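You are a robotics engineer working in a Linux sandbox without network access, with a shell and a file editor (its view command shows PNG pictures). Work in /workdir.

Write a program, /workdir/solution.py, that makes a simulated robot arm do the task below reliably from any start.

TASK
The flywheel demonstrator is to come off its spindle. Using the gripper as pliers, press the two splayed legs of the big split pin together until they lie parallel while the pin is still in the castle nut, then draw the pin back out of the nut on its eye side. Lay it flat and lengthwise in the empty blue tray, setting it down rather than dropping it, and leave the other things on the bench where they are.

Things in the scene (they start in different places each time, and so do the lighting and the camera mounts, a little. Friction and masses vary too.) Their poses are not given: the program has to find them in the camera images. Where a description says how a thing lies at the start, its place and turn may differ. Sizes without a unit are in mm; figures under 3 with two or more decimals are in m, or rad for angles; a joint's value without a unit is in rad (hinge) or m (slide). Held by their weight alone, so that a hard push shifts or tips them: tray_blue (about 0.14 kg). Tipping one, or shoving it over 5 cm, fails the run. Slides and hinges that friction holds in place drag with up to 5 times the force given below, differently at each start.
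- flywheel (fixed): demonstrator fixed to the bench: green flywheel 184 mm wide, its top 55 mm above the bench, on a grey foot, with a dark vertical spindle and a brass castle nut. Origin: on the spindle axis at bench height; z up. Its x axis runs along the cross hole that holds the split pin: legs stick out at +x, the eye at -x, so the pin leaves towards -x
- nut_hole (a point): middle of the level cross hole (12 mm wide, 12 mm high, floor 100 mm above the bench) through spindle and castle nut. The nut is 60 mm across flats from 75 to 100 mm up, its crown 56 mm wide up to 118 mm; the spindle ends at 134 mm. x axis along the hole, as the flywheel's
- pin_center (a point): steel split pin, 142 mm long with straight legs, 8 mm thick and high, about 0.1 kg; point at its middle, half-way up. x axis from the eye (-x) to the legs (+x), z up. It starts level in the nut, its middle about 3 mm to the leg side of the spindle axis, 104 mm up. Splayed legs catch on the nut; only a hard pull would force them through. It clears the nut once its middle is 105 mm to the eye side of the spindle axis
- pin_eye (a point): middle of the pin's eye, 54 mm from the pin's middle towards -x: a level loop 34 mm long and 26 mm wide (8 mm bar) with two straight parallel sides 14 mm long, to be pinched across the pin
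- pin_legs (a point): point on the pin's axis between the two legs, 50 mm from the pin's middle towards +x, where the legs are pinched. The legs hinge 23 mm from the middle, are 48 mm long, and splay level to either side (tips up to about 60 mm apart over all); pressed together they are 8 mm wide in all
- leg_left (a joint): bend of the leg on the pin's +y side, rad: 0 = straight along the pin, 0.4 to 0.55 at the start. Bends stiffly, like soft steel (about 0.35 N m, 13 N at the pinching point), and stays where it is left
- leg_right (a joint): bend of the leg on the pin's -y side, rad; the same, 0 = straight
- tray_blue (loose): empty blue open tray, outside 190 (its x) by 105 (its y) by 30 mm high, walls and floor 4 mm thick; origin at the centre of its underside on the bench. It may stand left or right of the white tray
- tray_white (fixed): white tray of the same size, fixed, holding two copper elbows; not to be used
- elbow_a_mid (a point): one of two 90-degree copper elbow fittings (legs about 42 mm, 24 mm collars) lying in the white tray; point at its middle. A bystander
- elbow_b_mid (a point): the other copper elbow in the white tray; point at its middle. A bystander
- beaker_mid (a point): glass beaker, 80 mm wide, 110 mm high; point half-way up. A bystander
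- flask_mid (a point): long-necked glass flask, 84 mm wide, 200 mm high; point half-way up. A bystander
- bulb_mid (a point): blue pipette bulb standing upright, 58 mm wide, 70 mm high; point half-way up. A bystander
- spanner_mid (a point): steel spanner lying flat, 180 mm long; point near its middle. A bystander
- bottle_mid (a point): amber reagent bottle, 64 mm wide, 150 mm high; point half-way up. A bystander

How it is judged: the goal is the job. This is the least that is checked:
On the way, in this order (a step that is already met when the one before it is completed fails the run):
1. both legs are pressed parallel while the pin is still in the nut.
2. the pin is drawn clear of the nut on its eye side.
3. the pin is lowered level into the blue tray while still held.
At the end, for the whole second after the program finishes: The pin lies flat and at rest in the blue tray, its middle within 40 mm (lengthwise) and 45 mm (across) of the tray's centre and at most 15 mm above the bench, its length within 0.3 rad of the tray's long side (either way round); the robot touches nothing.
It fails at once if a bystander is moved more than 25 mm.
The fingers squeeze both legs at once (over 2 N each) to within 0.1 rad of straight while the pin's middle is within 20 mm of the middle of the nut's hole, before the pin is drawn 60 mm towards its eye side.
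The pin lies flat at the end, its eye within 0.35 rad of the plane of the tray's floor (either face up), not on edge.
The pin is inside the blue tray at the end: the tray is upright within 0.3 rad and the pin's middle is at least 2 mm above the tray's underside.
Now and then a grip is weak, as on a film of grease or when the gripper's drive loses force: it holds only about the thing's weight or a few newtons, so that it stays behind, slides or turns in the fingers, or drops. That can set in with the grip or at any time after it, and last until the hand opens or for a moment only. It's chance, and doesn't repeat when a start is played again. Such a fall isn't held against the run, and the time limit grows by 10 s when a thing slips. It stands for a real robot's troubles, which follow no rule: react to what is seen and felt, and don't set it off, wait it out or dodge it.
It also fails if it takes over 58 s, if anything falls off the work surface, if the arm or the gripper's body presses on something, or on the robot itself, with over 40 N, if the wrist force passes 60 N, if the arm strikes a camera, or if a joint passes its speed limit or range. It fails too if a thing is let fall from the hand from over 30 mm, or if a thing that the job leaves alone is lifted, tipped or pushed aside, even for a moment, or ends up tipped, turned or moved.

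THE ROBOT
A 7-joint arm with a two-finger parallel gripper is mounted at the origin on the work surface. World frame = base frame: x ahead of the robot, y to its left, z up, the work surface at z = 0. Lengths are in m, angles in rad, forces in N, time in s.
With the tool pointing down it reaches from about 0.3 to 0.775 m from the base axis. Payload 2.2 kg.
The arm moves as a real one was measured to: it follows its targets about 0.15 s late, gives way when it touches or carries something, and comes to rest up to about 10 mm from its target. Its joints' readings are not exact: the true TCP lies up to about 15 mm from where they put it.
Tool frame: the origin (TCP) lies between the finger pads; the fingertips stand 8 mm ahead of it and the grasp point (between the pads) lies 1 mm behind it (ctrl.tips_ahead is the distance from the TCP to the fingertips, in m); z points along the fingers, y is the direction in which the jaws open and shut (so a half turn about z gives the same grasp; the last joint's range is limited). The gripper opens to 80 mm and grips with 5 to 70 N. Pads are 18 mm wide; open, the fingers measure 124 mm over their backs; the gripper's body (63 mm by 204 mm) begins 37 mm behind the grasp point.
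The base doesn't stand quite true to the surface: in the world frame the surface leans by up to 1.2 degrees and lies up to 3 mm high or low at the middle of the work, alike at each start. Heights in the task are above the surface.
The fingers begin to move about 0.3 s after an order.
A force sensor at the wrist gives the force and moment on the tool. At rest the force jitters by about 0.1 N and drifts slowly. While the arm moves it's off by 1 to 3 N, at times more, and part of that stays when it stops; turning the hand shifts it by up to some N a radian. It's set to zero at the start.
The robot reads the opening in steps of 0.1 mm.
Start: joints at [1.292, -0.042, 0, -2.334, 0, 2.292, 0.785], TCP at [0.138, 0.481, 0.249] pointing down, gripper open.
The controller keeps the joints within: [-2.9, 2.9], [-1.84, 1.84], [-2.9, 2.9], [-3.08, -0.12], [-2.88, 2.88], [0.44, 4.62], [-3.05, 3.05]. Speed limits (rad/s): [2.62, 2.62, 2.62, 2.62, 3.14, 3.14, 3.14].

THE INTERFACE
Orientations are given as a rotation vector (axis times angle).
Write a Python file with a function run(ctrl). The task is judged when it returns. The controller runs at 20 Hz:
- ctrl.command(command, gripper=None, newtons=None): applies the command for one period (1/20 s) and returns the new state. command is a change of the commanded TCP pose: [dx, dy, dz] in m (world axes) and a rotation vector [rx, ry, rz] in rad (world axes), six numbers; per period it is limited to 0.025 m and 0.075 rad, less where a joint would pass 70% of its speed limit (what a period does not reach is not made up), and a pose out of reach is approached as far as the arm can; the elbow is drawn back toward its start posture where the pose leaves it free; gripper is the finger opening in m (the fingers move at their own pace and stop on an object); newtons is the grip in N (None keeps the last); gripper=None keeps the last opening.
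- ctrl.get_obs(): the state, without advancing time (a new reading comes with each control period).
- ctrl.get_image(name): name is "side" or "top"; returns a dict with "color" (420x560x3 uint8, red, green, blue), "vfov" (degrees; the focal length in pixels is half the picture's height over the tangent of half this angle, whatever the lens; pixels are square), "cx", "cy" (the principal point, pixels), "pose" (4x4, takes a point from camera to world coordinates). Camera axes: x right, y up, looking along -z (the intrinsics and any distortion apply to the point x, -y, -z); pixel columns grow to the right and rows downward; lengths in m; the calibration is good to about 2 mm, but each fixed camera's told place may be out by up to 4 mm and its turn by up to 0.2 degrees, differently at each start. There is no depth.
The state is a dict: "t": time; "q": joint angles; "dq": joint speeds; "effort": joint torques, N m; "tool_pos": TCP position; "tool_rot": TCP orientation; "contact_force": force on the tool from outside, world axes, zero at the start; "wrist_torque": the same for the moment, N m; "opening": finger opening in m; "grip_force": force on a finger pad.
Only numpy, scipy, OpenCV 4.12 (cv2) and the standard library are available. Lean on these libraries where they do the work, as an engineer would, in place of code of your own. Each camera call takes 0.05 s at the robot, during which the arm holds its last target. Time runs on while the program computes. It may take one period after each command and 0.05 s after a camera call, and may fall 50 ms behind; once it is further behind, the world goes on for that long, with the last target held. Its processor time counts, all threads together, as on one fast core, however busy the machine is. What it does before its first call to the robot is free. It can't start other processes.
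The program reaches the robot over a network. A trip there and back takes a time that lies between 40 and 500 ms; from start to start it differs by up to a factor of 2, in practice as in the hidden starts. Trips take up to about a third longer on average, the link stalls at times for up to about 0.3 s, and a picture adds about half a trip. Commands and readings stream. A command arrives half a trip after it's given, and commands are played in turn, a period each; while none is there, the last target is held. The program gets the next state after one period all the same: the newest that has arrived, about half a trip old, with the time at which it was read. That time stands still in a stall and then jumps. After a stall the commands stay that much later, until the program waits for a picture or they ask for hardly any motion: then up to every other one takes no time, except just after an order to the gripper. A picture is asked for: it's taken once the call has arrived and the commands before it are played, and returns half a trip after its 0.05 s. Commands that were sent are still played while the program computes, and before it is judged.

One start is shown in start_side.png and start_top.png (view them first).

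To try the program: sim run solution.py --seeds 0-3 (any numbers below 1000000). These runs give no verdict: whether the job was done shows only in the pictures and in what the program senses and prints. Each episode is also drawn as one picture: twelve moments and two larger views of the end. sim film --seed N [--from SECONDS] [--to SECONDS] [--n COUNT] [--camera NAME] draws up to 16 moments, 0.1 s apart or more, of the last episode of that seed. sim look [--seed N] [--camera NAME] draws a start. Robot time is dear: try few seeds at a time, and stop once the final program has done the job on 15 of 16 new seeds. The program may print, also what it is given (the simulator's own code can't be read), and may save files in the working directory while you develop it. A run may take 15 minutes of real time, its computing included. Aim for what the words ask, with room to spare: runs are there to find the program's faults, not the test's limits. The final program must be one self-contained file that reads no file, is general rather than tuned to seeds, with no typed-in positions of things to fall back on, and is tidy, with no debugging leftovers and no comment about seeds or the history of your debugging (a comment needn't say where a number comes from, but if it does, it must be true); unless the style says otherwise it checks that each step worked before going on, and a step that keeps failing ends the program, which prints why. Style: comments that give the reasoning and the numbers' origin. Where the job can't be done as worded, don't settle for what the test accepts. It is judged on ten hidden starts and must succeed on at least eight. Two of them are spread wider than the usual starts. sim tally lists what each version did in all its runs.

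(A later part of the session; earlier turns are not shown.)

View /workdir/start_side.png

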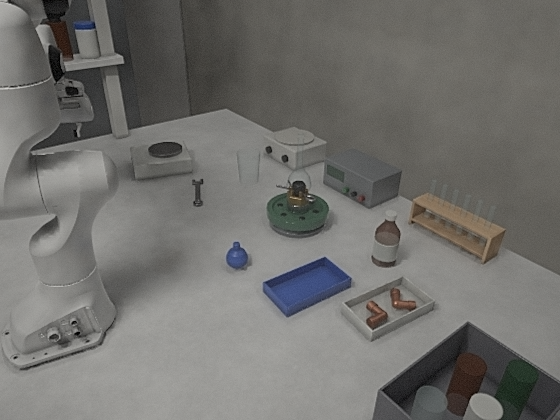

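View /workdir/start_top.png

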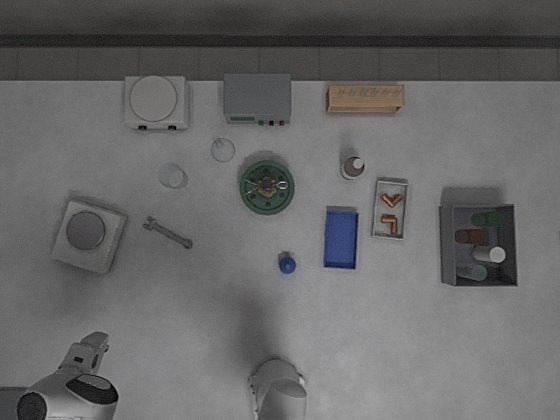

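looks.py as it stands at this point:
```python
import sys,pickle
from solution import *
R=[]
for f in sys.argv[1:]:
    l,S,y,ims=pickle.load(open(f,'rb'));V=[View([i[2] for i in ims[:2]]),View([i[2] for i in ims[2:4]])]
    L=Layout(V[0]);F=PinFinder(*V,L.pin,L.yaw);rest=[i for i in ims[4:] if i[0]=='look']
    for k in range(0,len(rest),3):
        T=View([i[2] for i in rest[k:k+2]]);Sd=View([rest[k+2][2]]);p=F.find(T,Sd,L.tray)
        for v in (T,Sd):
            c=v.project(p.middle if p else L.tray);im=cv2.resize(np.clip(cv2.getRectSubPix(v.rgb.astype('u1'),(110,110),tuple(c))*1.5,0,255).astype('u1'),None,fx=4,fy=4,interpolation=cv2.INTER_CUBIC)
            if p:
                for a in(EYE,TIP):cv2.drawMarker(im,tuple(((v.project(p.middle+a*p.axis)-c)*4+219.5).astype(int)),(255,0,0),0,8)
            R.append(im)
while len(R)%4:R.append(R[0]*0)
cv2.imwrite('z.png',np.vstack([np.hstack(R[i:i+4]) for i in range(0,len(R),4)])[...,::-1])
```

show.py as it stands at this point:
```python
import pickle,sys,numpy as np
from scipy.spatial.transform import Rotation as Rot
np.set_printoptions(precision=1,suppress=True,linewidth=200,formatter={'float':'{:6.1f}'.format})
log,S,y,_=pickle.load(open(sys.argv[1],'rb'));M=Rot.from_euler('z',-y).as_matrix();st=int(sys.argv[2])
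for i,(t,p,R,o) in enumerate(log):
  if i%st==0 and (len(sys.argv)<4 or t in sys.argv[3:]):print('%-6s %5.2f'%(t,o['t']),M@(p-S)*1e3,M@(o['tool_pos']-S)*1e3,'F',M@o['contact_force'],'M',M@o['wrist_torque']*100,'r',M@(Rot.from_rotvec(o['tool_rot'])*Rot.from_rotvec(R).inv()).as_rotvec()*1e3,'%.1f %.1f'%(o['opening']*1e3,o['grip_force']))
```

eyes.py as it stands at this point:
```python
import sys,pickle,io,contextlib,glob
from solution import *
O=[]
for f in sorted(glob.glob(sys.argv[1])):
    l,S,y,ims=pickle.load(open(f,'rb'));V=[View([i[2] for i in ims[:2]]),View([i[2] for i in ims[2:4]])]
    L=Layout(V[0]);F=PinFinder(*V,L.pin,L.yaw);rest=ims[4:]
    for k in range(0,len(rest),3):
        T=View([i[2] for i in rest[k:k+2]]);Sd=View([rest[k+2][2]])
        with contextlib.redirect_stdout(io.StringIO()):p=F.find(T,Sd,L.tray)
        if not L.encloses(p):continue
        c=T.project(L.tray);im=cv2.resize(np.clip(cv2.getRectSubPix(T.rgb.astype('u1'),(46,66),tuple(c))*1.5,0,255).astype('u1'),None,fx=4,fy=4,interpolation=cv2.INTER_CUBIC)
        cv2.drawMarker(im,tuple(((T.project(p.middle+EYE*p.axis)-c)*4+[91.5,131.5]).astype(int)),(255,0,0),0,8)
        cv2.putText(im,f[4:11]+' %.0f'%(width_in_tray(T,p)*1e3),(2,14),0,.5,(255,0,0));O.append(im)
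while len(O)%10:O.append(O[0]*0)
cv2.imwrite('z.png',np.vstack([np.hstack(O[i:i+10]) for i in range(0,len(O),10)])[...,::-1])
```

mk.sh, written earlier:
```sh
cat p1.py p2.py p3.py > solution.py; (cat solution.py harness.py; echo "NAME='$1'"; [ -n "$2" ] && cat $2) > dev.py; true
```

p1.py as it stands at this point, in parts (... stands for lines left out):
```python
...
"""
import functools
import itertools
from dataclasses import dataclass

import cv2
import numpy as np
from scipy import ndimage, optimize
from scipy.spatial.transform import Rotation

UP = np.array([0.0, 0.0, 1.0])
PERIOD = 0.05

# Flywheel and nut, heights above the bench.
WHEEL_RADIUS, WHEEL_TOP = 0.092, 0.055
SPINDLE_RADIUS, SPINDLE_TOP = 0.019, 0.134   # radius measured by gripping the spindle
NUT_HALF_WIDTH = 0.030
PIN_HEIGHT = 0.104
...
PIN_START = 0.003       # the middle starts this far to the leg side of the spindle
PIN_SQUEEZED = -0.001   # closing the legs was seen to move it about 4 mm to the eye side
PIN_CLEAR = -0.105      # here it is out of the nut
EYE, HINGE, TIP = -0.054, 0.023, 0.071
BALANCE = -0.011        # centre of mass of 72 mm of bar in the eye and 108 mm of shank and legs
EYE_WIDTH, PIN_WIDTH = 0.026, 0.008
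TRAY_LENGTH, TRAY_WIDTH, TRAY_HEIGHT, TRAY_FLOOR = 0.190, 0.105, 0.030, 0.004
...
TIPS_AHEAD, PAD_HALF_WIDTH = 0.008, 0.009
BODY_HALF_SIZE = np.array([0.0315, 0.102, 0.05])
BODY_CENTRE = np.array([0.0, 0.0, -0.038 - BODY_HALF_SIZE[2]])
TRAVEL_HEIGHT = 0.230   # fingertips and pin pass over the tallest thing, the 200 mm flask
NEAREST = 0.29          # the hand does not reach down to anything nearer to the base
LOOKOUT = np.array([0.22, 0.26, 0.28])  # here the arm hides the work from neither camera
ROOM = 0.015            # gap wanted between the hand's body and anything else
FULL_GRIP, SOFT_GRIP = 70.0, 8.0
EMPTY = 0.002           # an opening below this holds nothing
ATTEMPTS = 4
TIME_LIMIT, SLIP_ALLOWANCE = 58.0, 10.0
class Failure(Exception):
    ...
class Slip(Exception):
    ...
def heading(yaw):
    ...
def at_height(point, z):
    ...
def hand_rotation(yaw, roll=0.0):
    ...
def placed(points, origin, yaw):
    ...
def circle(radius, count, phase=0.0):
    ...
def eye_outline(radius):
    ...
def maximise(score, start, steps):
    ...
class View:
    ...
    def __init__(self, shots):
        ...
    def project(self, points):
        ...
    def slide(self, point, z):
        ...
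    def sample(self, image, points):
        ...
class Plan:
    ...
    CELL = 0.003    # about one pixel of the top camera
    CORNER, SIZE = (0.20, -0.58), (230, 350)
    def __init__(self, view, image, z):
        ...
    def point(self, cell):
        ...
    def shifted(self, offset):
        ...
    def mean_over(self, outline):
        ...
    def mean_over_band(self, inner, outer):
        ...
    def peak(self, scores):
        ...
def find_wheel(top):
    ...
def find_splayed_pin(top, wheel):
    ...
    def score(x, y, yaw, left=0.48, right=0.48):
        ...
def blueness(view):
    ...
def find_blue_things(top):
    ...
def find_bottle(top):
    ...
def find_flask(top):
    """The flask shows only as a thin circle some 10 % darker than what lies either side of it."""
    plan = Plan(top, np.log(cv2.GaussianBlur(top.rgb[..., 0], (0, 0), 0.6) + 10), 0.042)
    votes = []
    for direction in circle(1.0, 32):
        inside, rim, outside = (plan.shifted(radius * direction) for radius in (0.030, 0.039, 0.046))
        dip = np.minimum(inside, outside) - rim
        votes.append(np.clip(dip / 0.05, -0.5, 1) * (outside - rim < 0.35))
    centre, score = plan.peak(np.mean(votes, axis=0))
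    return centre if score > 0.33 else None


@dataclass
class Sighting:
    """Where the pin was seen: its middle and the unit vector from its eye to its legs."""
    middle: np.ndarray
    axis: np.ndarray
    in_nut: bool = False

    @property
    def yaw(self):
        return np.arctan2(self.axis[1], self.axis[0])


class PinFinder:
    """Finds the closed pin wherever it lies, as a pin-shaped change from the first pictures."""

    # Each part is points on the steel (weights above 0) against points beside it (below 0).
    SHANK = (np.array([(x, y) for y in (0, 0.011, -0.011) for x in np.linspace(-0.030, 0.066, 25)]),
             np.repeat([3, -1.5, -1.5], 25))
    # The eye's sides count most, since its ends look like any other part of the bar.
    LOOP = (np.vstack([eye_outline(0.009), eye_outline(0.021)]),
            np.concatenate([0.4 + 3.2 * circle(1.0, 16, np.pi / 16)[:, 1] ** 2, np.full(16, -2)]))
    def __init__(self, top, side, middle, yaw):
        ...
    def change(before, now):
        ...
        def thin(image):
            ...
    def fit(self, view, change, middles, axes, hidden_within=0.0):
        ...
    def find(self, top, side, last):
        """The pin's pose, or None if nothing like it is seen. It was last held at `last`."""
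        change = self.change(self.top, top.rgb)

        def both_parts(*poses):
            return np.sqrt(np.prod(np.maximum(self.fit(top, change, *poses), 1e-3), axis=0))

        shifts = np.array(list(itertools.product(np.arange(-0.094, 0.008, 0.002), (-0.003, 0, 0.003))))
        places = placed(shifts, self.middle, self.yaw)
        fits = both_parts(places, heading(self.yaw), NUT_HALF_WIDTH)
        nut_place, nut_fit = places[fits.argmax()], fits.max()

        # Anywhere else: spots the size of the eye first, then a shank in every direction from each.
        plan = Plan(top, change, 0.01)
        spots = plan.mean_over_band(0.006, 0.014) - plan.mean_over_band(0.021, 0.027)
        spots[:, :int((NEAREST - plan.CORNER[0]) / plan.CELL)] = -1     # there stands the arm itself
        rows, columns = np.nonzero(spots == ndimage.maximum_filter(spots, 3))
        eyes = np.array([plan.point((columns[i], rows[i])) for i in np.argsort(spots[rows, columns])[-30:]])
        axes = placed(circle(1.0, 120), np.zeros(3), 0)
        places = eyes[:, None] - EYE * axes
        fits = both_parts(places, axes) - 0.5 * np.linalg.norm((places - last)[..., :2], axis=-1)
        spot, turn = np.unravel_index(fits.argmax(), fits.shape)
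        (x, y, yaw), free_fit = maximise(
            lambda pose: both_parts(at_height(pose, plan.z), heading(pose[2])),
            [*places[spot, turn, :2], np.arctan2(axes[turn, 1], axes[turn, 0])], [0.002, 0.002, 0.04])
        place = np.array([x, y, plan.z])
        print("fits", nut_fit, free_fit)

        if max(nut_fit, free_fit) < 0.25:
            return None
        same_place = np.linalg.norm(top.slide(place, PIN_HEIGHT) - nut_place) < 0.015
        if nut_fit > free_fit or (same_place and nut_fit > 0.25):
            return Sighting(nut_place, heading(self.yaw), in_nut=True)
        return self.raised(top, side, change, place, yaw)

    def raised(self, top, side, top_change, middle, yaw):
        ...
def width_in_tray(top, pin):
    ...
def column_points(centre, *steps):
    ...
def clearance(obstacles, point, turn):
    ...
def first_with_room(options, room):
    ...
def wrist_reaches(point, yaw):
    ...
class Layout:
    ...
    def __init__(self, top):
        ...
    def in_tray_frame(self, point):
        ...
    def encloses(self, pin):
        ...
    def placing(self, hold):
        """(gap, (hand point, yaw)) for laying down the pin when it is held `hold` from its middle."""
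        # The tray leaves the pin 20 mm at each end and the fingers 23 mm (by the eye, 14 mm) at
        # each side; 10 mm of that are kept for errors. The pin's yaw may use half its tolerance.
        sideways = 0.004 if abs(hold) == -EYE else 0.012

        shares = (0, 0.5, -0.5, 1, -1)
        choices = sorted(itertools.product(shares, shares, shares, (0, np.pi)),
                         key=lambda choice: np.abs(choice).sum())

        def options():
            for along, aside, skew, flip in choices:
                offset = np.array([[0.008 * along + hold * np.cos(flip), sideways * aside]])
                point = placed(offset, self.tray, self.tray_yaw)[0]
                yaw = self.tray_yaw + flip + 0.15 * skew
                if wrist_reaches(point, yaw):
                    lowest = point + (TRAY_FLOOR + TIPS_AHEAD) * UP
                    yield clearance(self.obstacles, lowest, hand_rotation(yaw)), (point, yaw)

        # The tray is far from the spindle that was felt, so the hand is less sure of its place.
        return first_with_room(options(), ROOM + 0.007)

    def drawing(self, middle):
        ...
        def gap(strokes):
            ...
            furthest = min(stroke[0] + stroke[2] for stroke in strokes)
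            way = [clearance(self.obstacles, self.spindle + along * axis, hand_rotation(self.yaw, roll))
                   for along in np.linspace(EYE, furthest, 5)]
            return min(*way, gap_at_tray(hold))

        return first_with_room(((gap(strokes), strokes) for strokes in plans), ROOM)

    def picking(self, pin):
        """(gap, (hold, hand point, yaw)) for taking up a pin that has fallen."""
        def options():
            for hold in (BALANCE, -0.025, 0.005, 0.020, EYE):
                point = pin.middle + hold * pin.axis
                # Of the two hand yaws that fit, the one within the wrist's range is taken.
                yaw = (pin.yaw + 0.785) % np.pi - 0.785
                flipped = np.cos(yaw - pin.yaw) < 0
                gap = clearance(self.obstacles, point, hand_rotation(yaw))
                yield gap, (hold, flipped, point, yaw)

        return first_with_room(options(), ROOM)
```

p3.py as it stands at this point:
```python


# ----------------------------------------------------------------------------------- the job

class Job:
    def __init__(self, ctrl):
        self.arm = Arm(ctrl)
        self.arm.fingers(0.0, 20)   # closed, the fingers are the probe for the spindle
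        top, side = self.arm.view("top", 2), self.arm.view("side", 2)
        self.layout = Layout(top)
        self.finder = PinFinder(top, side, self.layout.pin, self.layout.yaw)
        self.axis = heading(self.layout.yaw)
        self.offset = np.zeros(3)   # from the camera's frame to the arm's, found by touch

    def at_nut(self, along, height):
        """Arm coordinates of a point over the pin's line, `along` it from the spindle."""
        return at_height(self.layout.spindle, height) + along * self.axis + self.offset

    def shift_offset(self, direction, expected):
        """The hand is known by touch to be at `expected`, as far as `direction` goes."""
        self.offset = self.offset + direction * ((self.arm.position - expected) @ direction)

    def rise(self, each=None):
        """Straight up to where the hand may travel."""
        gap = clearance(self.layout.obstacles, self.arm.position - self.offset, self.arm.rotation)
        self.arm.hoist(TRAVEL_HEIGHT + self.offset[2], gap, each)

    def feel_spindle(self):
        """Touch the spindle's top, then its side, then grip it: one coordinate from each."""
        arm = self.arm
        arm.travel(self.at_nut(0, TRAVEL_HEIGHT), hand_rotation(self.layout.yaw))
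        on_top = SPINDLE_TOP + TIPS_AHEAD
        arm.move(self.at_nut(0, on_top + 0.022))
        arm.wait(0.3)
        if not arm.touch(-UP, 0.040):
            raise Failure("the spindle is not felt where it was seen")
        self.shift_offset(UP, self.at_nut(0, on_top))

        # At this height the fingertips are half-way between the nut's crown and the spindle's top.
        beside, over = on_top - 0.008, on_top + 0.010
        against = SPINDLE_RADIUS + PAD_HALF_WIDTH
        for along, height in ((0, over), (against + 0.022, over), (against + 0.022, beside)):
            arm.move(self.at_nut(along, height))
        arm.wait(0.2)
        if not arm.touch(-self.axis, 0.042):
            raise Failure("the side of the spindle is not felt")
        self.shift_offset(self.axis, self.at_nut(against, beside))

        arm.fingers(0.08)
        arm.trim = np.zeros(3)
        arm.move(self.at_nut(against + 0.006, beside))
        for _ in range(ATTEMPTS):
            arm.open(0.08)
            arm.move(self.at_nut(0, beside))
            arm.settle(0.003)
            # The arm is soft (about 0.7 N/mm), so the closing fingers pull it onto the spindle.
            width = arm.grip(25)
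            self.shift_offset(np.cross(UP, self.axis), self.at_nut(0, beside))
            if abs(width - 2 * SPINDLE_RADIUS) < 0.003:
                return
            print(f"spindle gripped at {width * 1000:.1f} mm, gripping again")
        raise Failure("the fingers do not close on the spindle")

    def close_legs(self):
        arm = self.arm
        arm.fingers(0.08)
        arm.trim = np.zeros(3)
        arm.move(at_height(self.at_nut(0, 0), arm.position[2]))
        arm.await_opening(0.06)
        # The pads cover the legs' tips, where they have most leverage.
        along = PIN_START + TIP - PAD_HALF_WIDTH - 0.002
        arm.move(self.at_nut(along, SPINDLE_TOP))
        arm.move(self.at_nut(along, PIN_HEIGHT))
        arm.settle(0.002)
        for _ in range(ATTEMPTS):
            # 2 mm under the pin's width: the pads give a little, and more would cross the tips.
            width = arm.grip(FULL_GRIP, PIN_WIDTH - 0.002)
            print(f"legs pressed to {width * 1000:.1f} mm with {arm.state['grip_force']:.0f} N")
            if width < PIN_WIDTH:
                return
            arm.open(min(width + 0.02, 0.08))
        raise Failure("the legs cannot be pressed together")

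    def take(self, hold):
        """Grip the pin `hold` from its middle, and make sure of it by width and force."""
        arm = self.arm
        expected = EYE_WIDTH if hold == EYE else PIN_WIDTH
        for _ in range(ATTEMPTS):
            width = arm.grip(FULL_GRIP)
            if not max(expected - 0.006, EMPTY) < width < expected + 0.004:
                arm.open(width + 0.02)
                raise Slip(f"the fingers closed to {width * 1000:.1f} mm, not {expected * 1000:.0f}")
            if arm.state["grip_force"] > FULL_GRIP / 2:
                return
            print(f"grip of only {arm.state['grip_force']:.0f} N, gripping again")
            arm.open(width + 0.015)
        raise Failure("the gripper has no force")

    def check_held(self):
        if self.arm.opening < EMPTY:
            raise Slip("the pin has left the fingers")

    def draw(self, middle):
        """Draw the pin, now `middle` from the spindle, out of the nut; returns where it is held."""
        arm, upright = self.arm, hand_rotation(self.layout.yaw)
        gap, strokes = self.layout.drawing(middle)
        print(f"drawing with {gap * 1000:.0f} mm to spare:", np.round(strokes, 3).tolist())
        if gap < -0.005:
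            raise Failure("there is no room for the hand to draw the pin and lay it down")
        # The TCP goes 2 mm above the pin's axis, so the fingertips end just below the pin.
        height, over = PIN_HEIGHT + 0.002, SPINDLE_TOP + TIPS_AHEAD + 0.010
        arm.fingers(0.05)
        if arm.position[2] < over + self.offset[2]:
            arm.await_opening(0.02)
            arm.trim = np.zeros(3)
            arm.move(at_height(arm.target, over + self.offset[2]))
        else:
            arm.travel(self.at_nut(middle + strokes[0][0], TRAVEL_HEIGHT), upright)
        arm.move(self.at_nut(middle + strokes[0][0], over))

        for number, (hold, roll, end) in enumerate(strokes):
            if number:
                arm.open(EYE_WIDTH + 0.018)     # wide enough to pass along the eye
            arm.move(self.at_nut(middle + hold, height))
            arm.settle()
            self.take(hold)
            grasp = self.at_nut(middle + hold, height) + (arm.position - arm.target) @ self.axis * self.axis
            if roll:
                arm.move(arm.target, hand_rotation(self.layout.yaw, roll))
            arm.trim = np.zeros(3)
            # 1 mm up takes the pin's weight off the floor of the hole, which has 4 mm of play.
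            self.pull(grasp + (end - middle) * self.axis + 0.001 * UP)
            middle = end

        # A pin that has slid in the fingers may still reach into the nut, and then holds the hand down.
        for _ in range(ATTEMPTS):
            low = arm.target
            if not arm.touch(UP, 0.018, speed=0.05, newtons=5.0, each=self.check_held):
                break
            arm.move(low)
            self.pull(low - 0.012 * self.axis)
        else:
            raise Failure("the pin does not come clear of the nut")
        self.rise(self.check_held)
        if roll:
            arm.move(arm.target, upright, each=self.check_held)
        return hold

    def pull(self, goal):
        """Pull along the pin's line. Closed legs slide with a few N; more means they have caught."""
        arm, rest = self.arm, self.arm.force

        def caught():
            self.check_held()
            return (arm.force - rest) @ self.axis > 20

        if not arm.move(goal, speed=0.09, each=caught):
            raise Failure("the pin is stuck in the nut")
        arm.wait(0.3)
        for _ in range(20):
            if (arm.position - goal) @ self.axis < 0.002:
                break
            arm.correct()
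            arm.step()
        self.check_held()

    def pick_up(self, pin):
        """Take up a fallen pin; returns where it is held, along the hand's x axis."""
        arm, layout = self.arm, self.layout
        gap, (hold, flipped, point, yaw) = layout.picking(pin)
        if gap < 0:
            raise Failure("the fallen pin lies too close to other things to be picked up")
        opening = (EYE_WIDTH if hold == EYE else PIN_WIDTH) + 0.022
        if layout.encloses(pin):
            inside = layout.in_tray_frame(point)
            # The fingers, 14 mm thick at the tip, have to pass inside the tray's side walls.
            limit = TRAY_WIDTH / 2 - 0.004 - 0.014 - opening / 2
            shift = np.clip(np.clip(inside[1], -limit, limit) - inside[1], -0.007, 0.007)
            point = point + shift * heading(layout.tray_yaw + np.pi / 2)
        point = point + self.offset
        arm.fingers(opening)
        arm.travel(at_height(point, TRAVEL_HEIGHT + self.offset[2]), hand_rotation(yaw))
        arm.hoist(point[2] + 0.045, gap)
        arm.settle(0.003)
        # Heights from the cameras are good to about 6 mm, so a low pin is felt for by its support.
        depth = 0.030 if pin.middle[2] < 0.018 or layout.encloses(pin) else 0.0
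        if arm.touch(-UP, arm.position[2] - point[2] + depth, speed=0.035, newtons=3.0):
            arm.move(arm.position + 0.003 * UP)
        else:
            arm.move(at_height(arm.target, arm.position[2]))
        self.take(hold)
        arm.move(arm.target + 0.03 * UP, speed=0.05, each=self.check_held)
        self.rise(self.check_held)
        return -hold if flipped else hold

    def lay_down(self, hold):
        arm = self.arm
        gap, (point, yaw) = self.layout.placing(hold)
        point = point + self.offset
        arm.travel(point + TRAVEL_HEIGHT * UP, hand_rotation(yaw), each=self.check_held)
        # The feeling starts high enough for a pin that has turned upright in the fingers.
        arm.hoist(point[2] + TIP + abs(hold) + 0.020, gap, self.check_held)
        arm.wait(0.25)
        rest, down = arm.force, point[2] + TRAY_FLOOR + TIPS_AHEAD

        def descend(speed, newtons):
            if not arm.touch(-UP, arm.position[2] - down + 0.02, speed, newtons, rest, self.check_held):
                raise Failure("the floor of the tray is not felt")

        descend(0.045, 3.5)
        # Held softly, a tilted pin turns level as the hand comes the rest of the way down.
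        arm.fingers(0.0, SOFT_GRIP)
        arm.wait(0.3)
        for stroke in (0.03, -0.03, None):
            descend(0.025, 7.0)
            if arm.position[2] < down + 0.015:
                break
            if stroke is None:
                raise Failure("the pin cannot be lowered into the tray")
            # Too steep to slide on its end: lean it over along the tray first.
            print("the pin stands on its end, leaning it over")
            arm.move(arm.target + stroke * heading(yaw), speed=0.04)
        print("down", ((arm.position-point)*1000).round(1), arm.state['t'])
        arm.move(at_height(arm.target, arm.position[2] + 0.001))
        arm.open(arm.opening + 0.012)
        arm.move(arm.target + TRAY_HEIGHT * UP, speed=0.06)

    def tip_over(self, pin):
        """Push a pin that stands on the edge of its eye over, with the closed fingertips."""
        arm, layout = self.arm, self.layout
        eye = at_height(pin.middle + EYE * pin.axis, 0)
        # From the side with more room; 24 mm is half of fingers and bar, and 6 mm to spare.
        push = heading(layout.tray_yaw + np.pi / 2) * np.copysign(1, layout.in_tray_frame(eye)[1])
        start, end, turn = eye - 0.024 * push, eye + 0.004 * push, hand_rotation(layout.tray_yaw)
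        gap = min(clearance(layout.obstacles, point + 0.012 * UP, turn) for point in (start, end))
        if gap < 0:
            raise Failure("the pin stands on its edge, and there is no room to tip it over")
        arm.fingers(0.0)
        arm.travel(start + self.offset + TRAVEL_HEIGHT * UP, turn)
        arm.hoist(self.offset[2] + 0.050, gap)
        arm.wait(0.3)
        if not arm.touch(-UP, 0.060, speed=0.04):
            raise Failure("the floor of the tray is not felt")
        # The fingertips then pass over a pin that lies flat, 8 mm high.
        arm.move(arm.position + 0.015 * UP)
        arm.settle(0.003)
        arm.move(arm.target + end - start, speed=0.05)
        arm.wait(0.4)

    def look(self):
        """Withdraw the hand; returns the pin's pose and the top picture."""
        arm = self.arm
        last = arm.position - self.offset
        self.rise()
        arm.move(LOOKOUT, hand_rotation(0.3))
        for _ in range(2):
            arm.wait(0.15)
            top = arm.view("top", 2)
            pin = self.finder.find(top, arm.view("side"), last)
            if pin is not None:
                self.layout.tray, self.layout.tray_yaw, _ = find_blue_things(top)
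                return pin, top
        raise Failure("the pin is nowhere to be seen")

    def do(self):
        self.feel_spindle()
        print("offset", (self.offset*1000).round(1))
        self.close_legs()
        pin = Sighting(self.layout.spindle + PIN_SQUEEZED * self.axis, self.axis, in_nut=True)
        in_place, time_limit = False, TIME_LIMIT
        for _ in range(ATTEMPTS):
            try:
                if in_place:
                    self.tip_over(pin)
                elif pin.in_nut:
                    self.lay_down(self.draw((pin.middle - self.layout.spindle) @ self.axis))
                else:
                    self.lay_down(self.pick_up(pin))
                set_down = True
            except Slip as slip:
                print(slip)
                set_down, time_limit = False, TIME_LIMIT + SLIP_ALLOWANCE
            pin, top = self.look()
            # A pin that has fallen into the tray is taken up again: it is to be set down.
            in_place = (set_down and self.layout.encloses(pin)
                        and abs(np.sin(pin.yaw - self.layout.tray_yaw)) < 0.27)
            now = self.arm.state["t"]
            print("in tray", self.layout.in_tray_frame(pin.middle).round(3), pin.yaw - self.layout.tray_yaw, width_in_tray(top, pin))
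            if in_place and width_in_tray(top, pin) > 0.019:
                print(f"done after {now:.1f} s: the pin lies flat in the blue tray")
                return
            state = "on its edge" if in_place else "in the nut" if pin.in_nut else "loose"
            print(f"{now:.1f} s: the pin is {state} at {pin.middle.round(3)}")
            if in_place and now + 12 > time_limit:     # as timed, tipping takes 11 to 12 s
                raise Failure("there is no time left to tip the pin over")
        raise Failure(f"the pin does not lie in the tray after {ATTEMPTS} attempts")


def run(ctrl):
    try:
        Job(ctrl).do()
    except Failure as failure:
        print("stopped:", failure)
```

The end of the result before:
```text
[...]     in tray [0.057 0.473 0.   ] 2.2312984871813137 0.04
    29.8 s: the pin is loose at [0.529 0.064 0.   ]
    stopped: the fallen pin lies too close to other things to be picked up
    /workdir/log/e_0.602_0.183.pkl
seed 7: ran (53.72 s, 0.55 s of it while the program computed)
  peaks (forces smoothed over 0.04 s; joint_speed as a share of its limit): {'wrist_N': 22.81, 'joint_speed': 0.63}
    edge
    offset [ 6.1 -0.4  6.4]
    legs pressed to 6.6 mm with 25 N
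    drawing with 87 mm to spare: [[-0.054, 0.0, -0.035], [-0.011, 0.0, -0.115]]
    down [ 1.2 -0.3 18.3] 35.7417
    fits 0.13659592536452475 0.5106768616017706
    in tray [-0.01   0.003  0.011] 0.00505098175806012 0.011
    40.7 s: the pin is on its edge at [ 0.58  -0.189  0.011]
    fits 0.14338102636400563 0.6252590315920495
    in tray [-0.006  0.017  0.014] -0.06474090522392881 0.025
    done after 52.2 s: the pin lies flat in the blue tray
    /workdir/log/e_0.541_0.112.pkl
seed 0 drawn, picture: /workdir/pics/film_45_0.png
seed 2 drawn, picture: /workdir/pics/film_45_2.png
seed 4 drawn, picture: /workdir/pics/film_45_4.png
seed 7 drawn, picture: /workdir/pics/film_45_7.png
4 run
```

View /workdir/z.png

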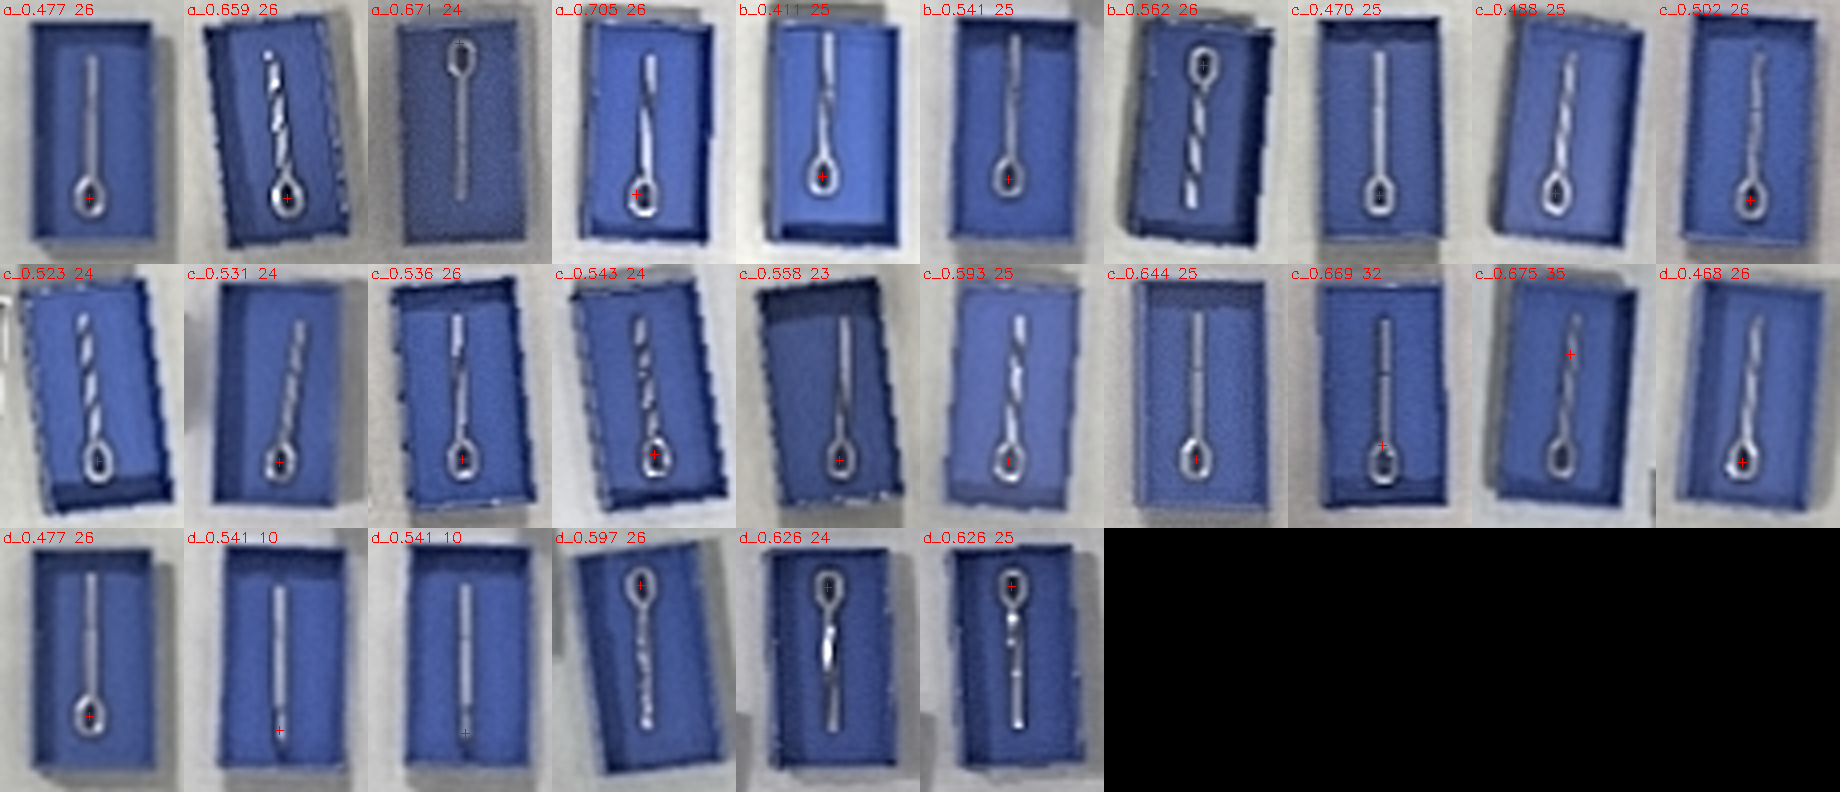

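```bash
cd /workdir; python3 looks.py log/e_0.6*; python3 show.py log/e_0.468* 4 lay_d.desce | head -12 | cut -c1-150; sim film --seed 2 --from 23 --to 25 --n 16 --camera side
```

View /workdir/z.png

```text
fits 0.08255457370674328 0.8213544567165607
fits 0.172808748902953 0.5811559533922097
lay_d.desce 29.27 [-351.4 -251.0  142.8] [-350.0 -243.7  143.6] F [  -0.5   -1.0   -2.3] M [  -7.4    2.1   -1.7] r [  23.9   10.9   16.6] 24.9 70.0
lay_d.desce 29.47 [-351.9 -253.1  133.8] [-350.2 -245.9  145.6] F [  -0.2   -1.0   -0.6] M [  -9.2    2.2   -0.2] r [  17.6    8.9   15.2] 24.9 70.0
lay_d.desce 29.67 [-352.4 -254.5  124.8] [-349.6 -245.8  144.1] F [  -0.3   -0.8   -1.2] M [  -5.3    3.0   -1.5] r [  18.3    5.0   14.2] 24.9 70.0
lay_d.desce 29.87 [-353.1 -256.0  115.8] [-349.6 -245.8  134.4] F [  -0.3   -0.9   -1.4] M [  -6.8    2.7   -0.5] r [  19.2    2.8   13.4] 24.9 70.0
lay_d.desce 30.07 [-353.4 -256.7  111.3] [-350.2 -247.4  129.2] F [  -0.5    0.0    4.8] M [   2.9   -7.1    0.8] r [  13.7    1.9   12.4] 24.9 70.0
lay_d.desce 30.67 [-353.7 -256.7  106.3] [-350.3 -250.1  111.9] F [  -0.5   -0.8    0.0] M [  -7.5   -0.9   -0.7] r [  13.0   -2.9   10.5] 25.9 8.0
lay_d.desce 30.87 [-354.0 -255.9  101.3] [-350.3 -250.6  112.3] F [  -0.3   -0.7    0.1] M [  -5.6    4.0   -0.9] r [  11.6   -4.5    9.6] 25.9 8.0
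lay_d.desce 31.07 [-354.4 -255.2   96.3] [-350.6 -249.8  108.9] F [  -0.6   -0.6    0.6] M [  -5.6    3.6   -0.1] r [  14.5   -6.5    8.4] 25.9 8.0
lay_d.desce 31.27 [-354.5 -254.8   91.3] [-350.9 -249.4  103.4] F [   0.2   -0.6   -0.5] M [  -6.8    2.9   -0.2] r [  15.3   -7.7    7.4] 25.9 8.0
lay_d.desce 31.47 [-354.5 -254.6   86.3] [-351.2 -249.2   98.2] F [  -0.4   -0.1    0.6] M [  -6.6    2.8   -0.8] r [  15.5   -8.3    7.0] 25.9 8.0
lay_d.desce 31.67 [-354.4 -254.5   81.3] [-351.3 -248.9   93.4] F [  -0.2   -0.9    0.3] M [  -7.2    2.0   -1.2] r [  15.6   -8.4    7.4] 25.9 8.0
lay_d.desce 31.87 [-354.3 -254.5   76.3] [-351.4 -248.6   88.4] F [  -0.1   -0.5    0.1] M [  -8.0    2.8   -1.7] r [  15.7   -8.2    7.4] 25.9 8.0
picture: /workdir/pics/part_1_2.png
```

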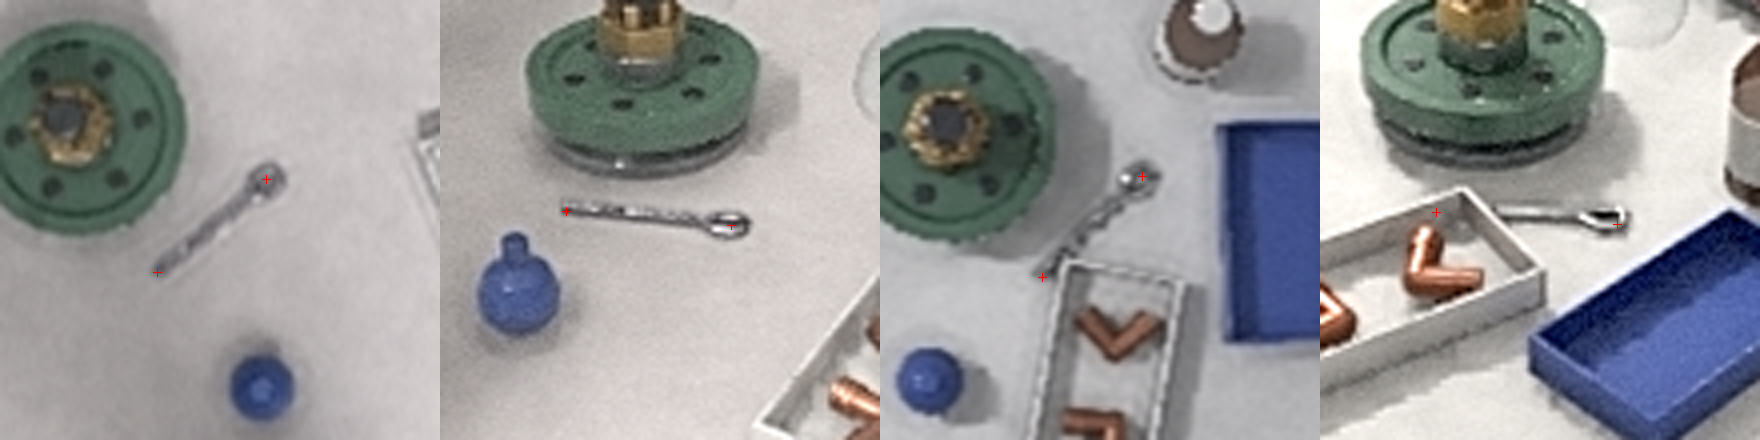

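```bash
cd /workdir; python3 - <<'E'
def rep(s,a,b):
    assert a in s,a
    return s.replace(a,b)
s=open('p1.py').read()
s=rep(s,'''    SHANK = (np.array([(x, y) for y in (0, 0.011, -0.011) for x in np.linspace(-0.030, 0.066, 25)]),
             np.repeat([3, -1.5, -1.5], 25))
''','''    SHANK = (np.array([(x, y) for y in (0, 0.011, -0.011) for x in np.linspace(-0.030, 0.066, 25)]
                      + [(x, 0) for x in (-0.083, -0.078, 0.078, 0.083)]),
             np.repeat([3, -1.5, -1.5, -2], [25, 25, 25, 4]))
''')
a=s.index('        (x, y, yaw), free_fit = maximise(');b=s.index('        place = np.array([x, y, plan.z])')
s=s[:a]+'''        # That settles the line it lies on; its place along the line and its sense are tried anew.
        line = places[spot, turn] + np.outer(np.arange(-0.04, 0.04, 0.002), axes[turn])
        yaw = np.arctan2(axes[turn, 1], axes[turn, 0])
        (x, y, yaw), free_fit = max(
            (maximise(lambda pose: both_parts(at_height(pose, plan.z), heading(pose[2])),
                      [*line[both_parts(line, heading(sense)).argmax(), :2], sense], [0.002, 0.002, 0.04])
             for sense in (yaw, yaw + np.pi)), key=lambda result: result[1])
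'''+s[b:]
a=s.index('    def picking(')
s=s[:a]+'''    def picking(self, pin):
        """(gap, (hold, skew)) for taking up a pin that has fallen.

        A pin that slides off the flywheel comes to lie along its rim, where a square grip would
        bring the hand's body down on the wheel. It is then gripped near one end and askew; the
        closing jaws swing it round, so it needs room for that too.
        """
        def options():
            for skew in (0, 0.25, -0.25, 0.4, -0.4, 0.55, -0.55):
                for hold in (BALANCE, -0.025, 0.010, EYE, 0.050):
                    point = pin.middle + hold * pin.axis
                    gap = clearance(self.obstacles, at_height(point, max(point[2], TIPS_AHEAD)),
                                    hand_rotation(pin.yaw + skew))
                    if skew:
                        swung = point + np.outer(np.linspace(-TIP, TIP, 9) - hold, heading(pin.yaw + skew))
                        gap = min(gap, spatial.distance.cdist(swung[:, :2], self.obstacles[:, :2]).min())
                    yield gap, (hold, skew)

        return first_with_room(options(), ROOM * 2 / 3)
'''
s=rep(s,"from scipy import ndimage, optimize","from scipy import ndimage, optimize, spatial")
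s=rep(s,"0.004 if abs(hold) == -EYE else 0.012","0.004 if abs(hold) > 0.04 else 0.012")
open('p1.py','w').write(s)
s=open('p3.py').read()
s=rep(s,'''    def take(self, hold):
        """Grip the pin `hold` from its middle, and make sure of it by width and force."""
        arm = self.arm
        expected = EYE_WIDTH if hold == EYE else PIN_WIDTH
''','''    def take(self, narrowest, widest):
        """Grip the pin, and make sure of it by width and force."""
        arm = self.arm
''')
s=rep(s,"if not max(expected - 0.006, EMPTY) < width < expected + 0.004:","if not narrowest < width < widest:")
s=rep(s,'''raise Slip(f"the fingers closed to {width * 1000:.1f} mm, not {expected * 1000:.0f}")''','''raise Slip(f"the fingers closed to {width * 1000:.1f} mm and have not got the pin")''')
s=rep(s,'''            self.take(hold)
            grasp''','''            width = EYE_WIDTH if hold == EYE else PIN_WIDTH
            self.take(width - 0.006, width + 0.004)
            grasp''')
s=rep(s,"gap, (hold, flipped, point, yaw) = layout.picking(pin)","gap, (hold, skew) = layout.picking(pin)")
s=rep(s,'''        opening = (EYE_WIDTH if hold == EYE else PIN_WIDTH) + 0.022
''','''        point = pin.middle + hold * pin.axis
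        # Of the two hand yaws that give this grip, the one nearer the middle of the wrist's range.
        yaw = (pin.yaw + skew + np.pi / 4) % np.pi - np.pi / 4
        opening = (EYE_WIDTH if hold == EYE else PIN_WIDTH) + 0.022 + 0.025 * abs(skew)
''')
s=rep(s,"        self.take(hold)\n        arm.move(arm.target + 0.03","        self.take(EMPTY, EYE_WIDTH + 0.004)\n        arm.move(arm.target + 0.03")
s=rep(s,"return -hold if flipped else hold","return hold if heading(yaw) @ pin.axis > 0 else -hold")
open('p3.py','w').write(s)
E
sh mk.sh f f2.py; python3 looks.py log/b_0.6* log/b_0.56* log/d_0.477* log/d_0.541* log/e_0.6*| tr '\n' ' '; python3 eyes.py 'log/[abcde]_*'; sim run dev.py --seeds 2,4 | grep -v printed; cp z.png z2.png; python3 looks.py log/f_*
```

View /workdir/z2.png

View /workdir/z.png

```text
fits 0.12145096820601509 0.58431005474057 fits 0.14804585940221188 0.4925188530330327 fits 0.12390151897489975 0.7039547504699365 fits 0.5907847415495039 0.5397566169465159 fits 0.10917953071886162 0.6620431330215619 fits 0.09160502387411168 0.5242680906514958 fits 0.11754498555568904 0.5472865385955725 fits 0.06807962221474093 0.7994708827522391 fits 0.15535700241169004 0.5652463770499798 seed 2: ran (53.42 s, 0.97 s of it while the program computed)
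  peaks (forces smoothed over 0.04 s; joint_speed as a share of its limit): {'wrist_N': 16.63, 'joint_speed': 0.62}
    drop
    offset [-1.4 -5.   8.7]
    legs pressed to 6.7 mm with 30 N
    drawing with 29 mm to spare: [[-0.054, 0.0, -0.035], [-0.011, 0.0, -0.115]]
    the pin has left the fingers
    fits 0.16120711112775235 0.6870096859002369
    in tray [0.023 0.167 0.002] 2.1503756808284655 0.04
    28.9 s: the pin is loose at [ 0.569 -0.072  0.002]
    down [-0.4  0.3 15.1] 46.5583
    fits 0.15306778647616912 0.7000000372591313
    in tray [ 0.005 -0.     0.009] -0.011975540685970069 0.027000000000000003
    done after 51.8 s: the pin lies flat in the blue tray
    /workdir/log/f_0.626_0.052.pkl
seed 4: ran (53.83 s, 0.77 s of it while the program computed)
  peaks (forces smoothed over 0.04 s; joint_speed as a share of its limit): {'wrist_N': 19.61, 'joint_speed': 0.61}
    drop
    offset [ 6.4 -2.   8. ]
    legs pressed to 6.7 mm with 31 N
    drawing with 81 mm to spare: [[-0.054, 0.0, -0.035], [-0.011, 0.0, -0.115]]
    the pin has left the fingers
    fits 0.09236635201503308 0.7324649504535821
    in tray [ 0.052  0.456 -0.002] 2.154550851636303 0.04
    28.9 s: the pin is loose at [ 0.526  0.046 -0.002]
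    down [ 1.1 -1.2 13. ] 46.9167
    fits 0.07358937213308173 0.6488420426061366
    in tray [0.002 0.014 0.006] 0.22596743914884693 0.025
    done after 52.4 s: the pin lies flat in the blue tray
    /workdir/log/f_0.602_0.183.pkl
seed 2 drawn, picture: /workdir/pics/film_47_2.png
seed 4 drawn, picture: /workdir/pics/film_47_4.png
2 run
fits 0.09236635201503308 0.7324649504535821
fits 0.07358937213308173 0.6488420426061366
fits 0.16120711112775235 0.6870096859002369
fits 0.15306778647616912 0.7000000372591313
```

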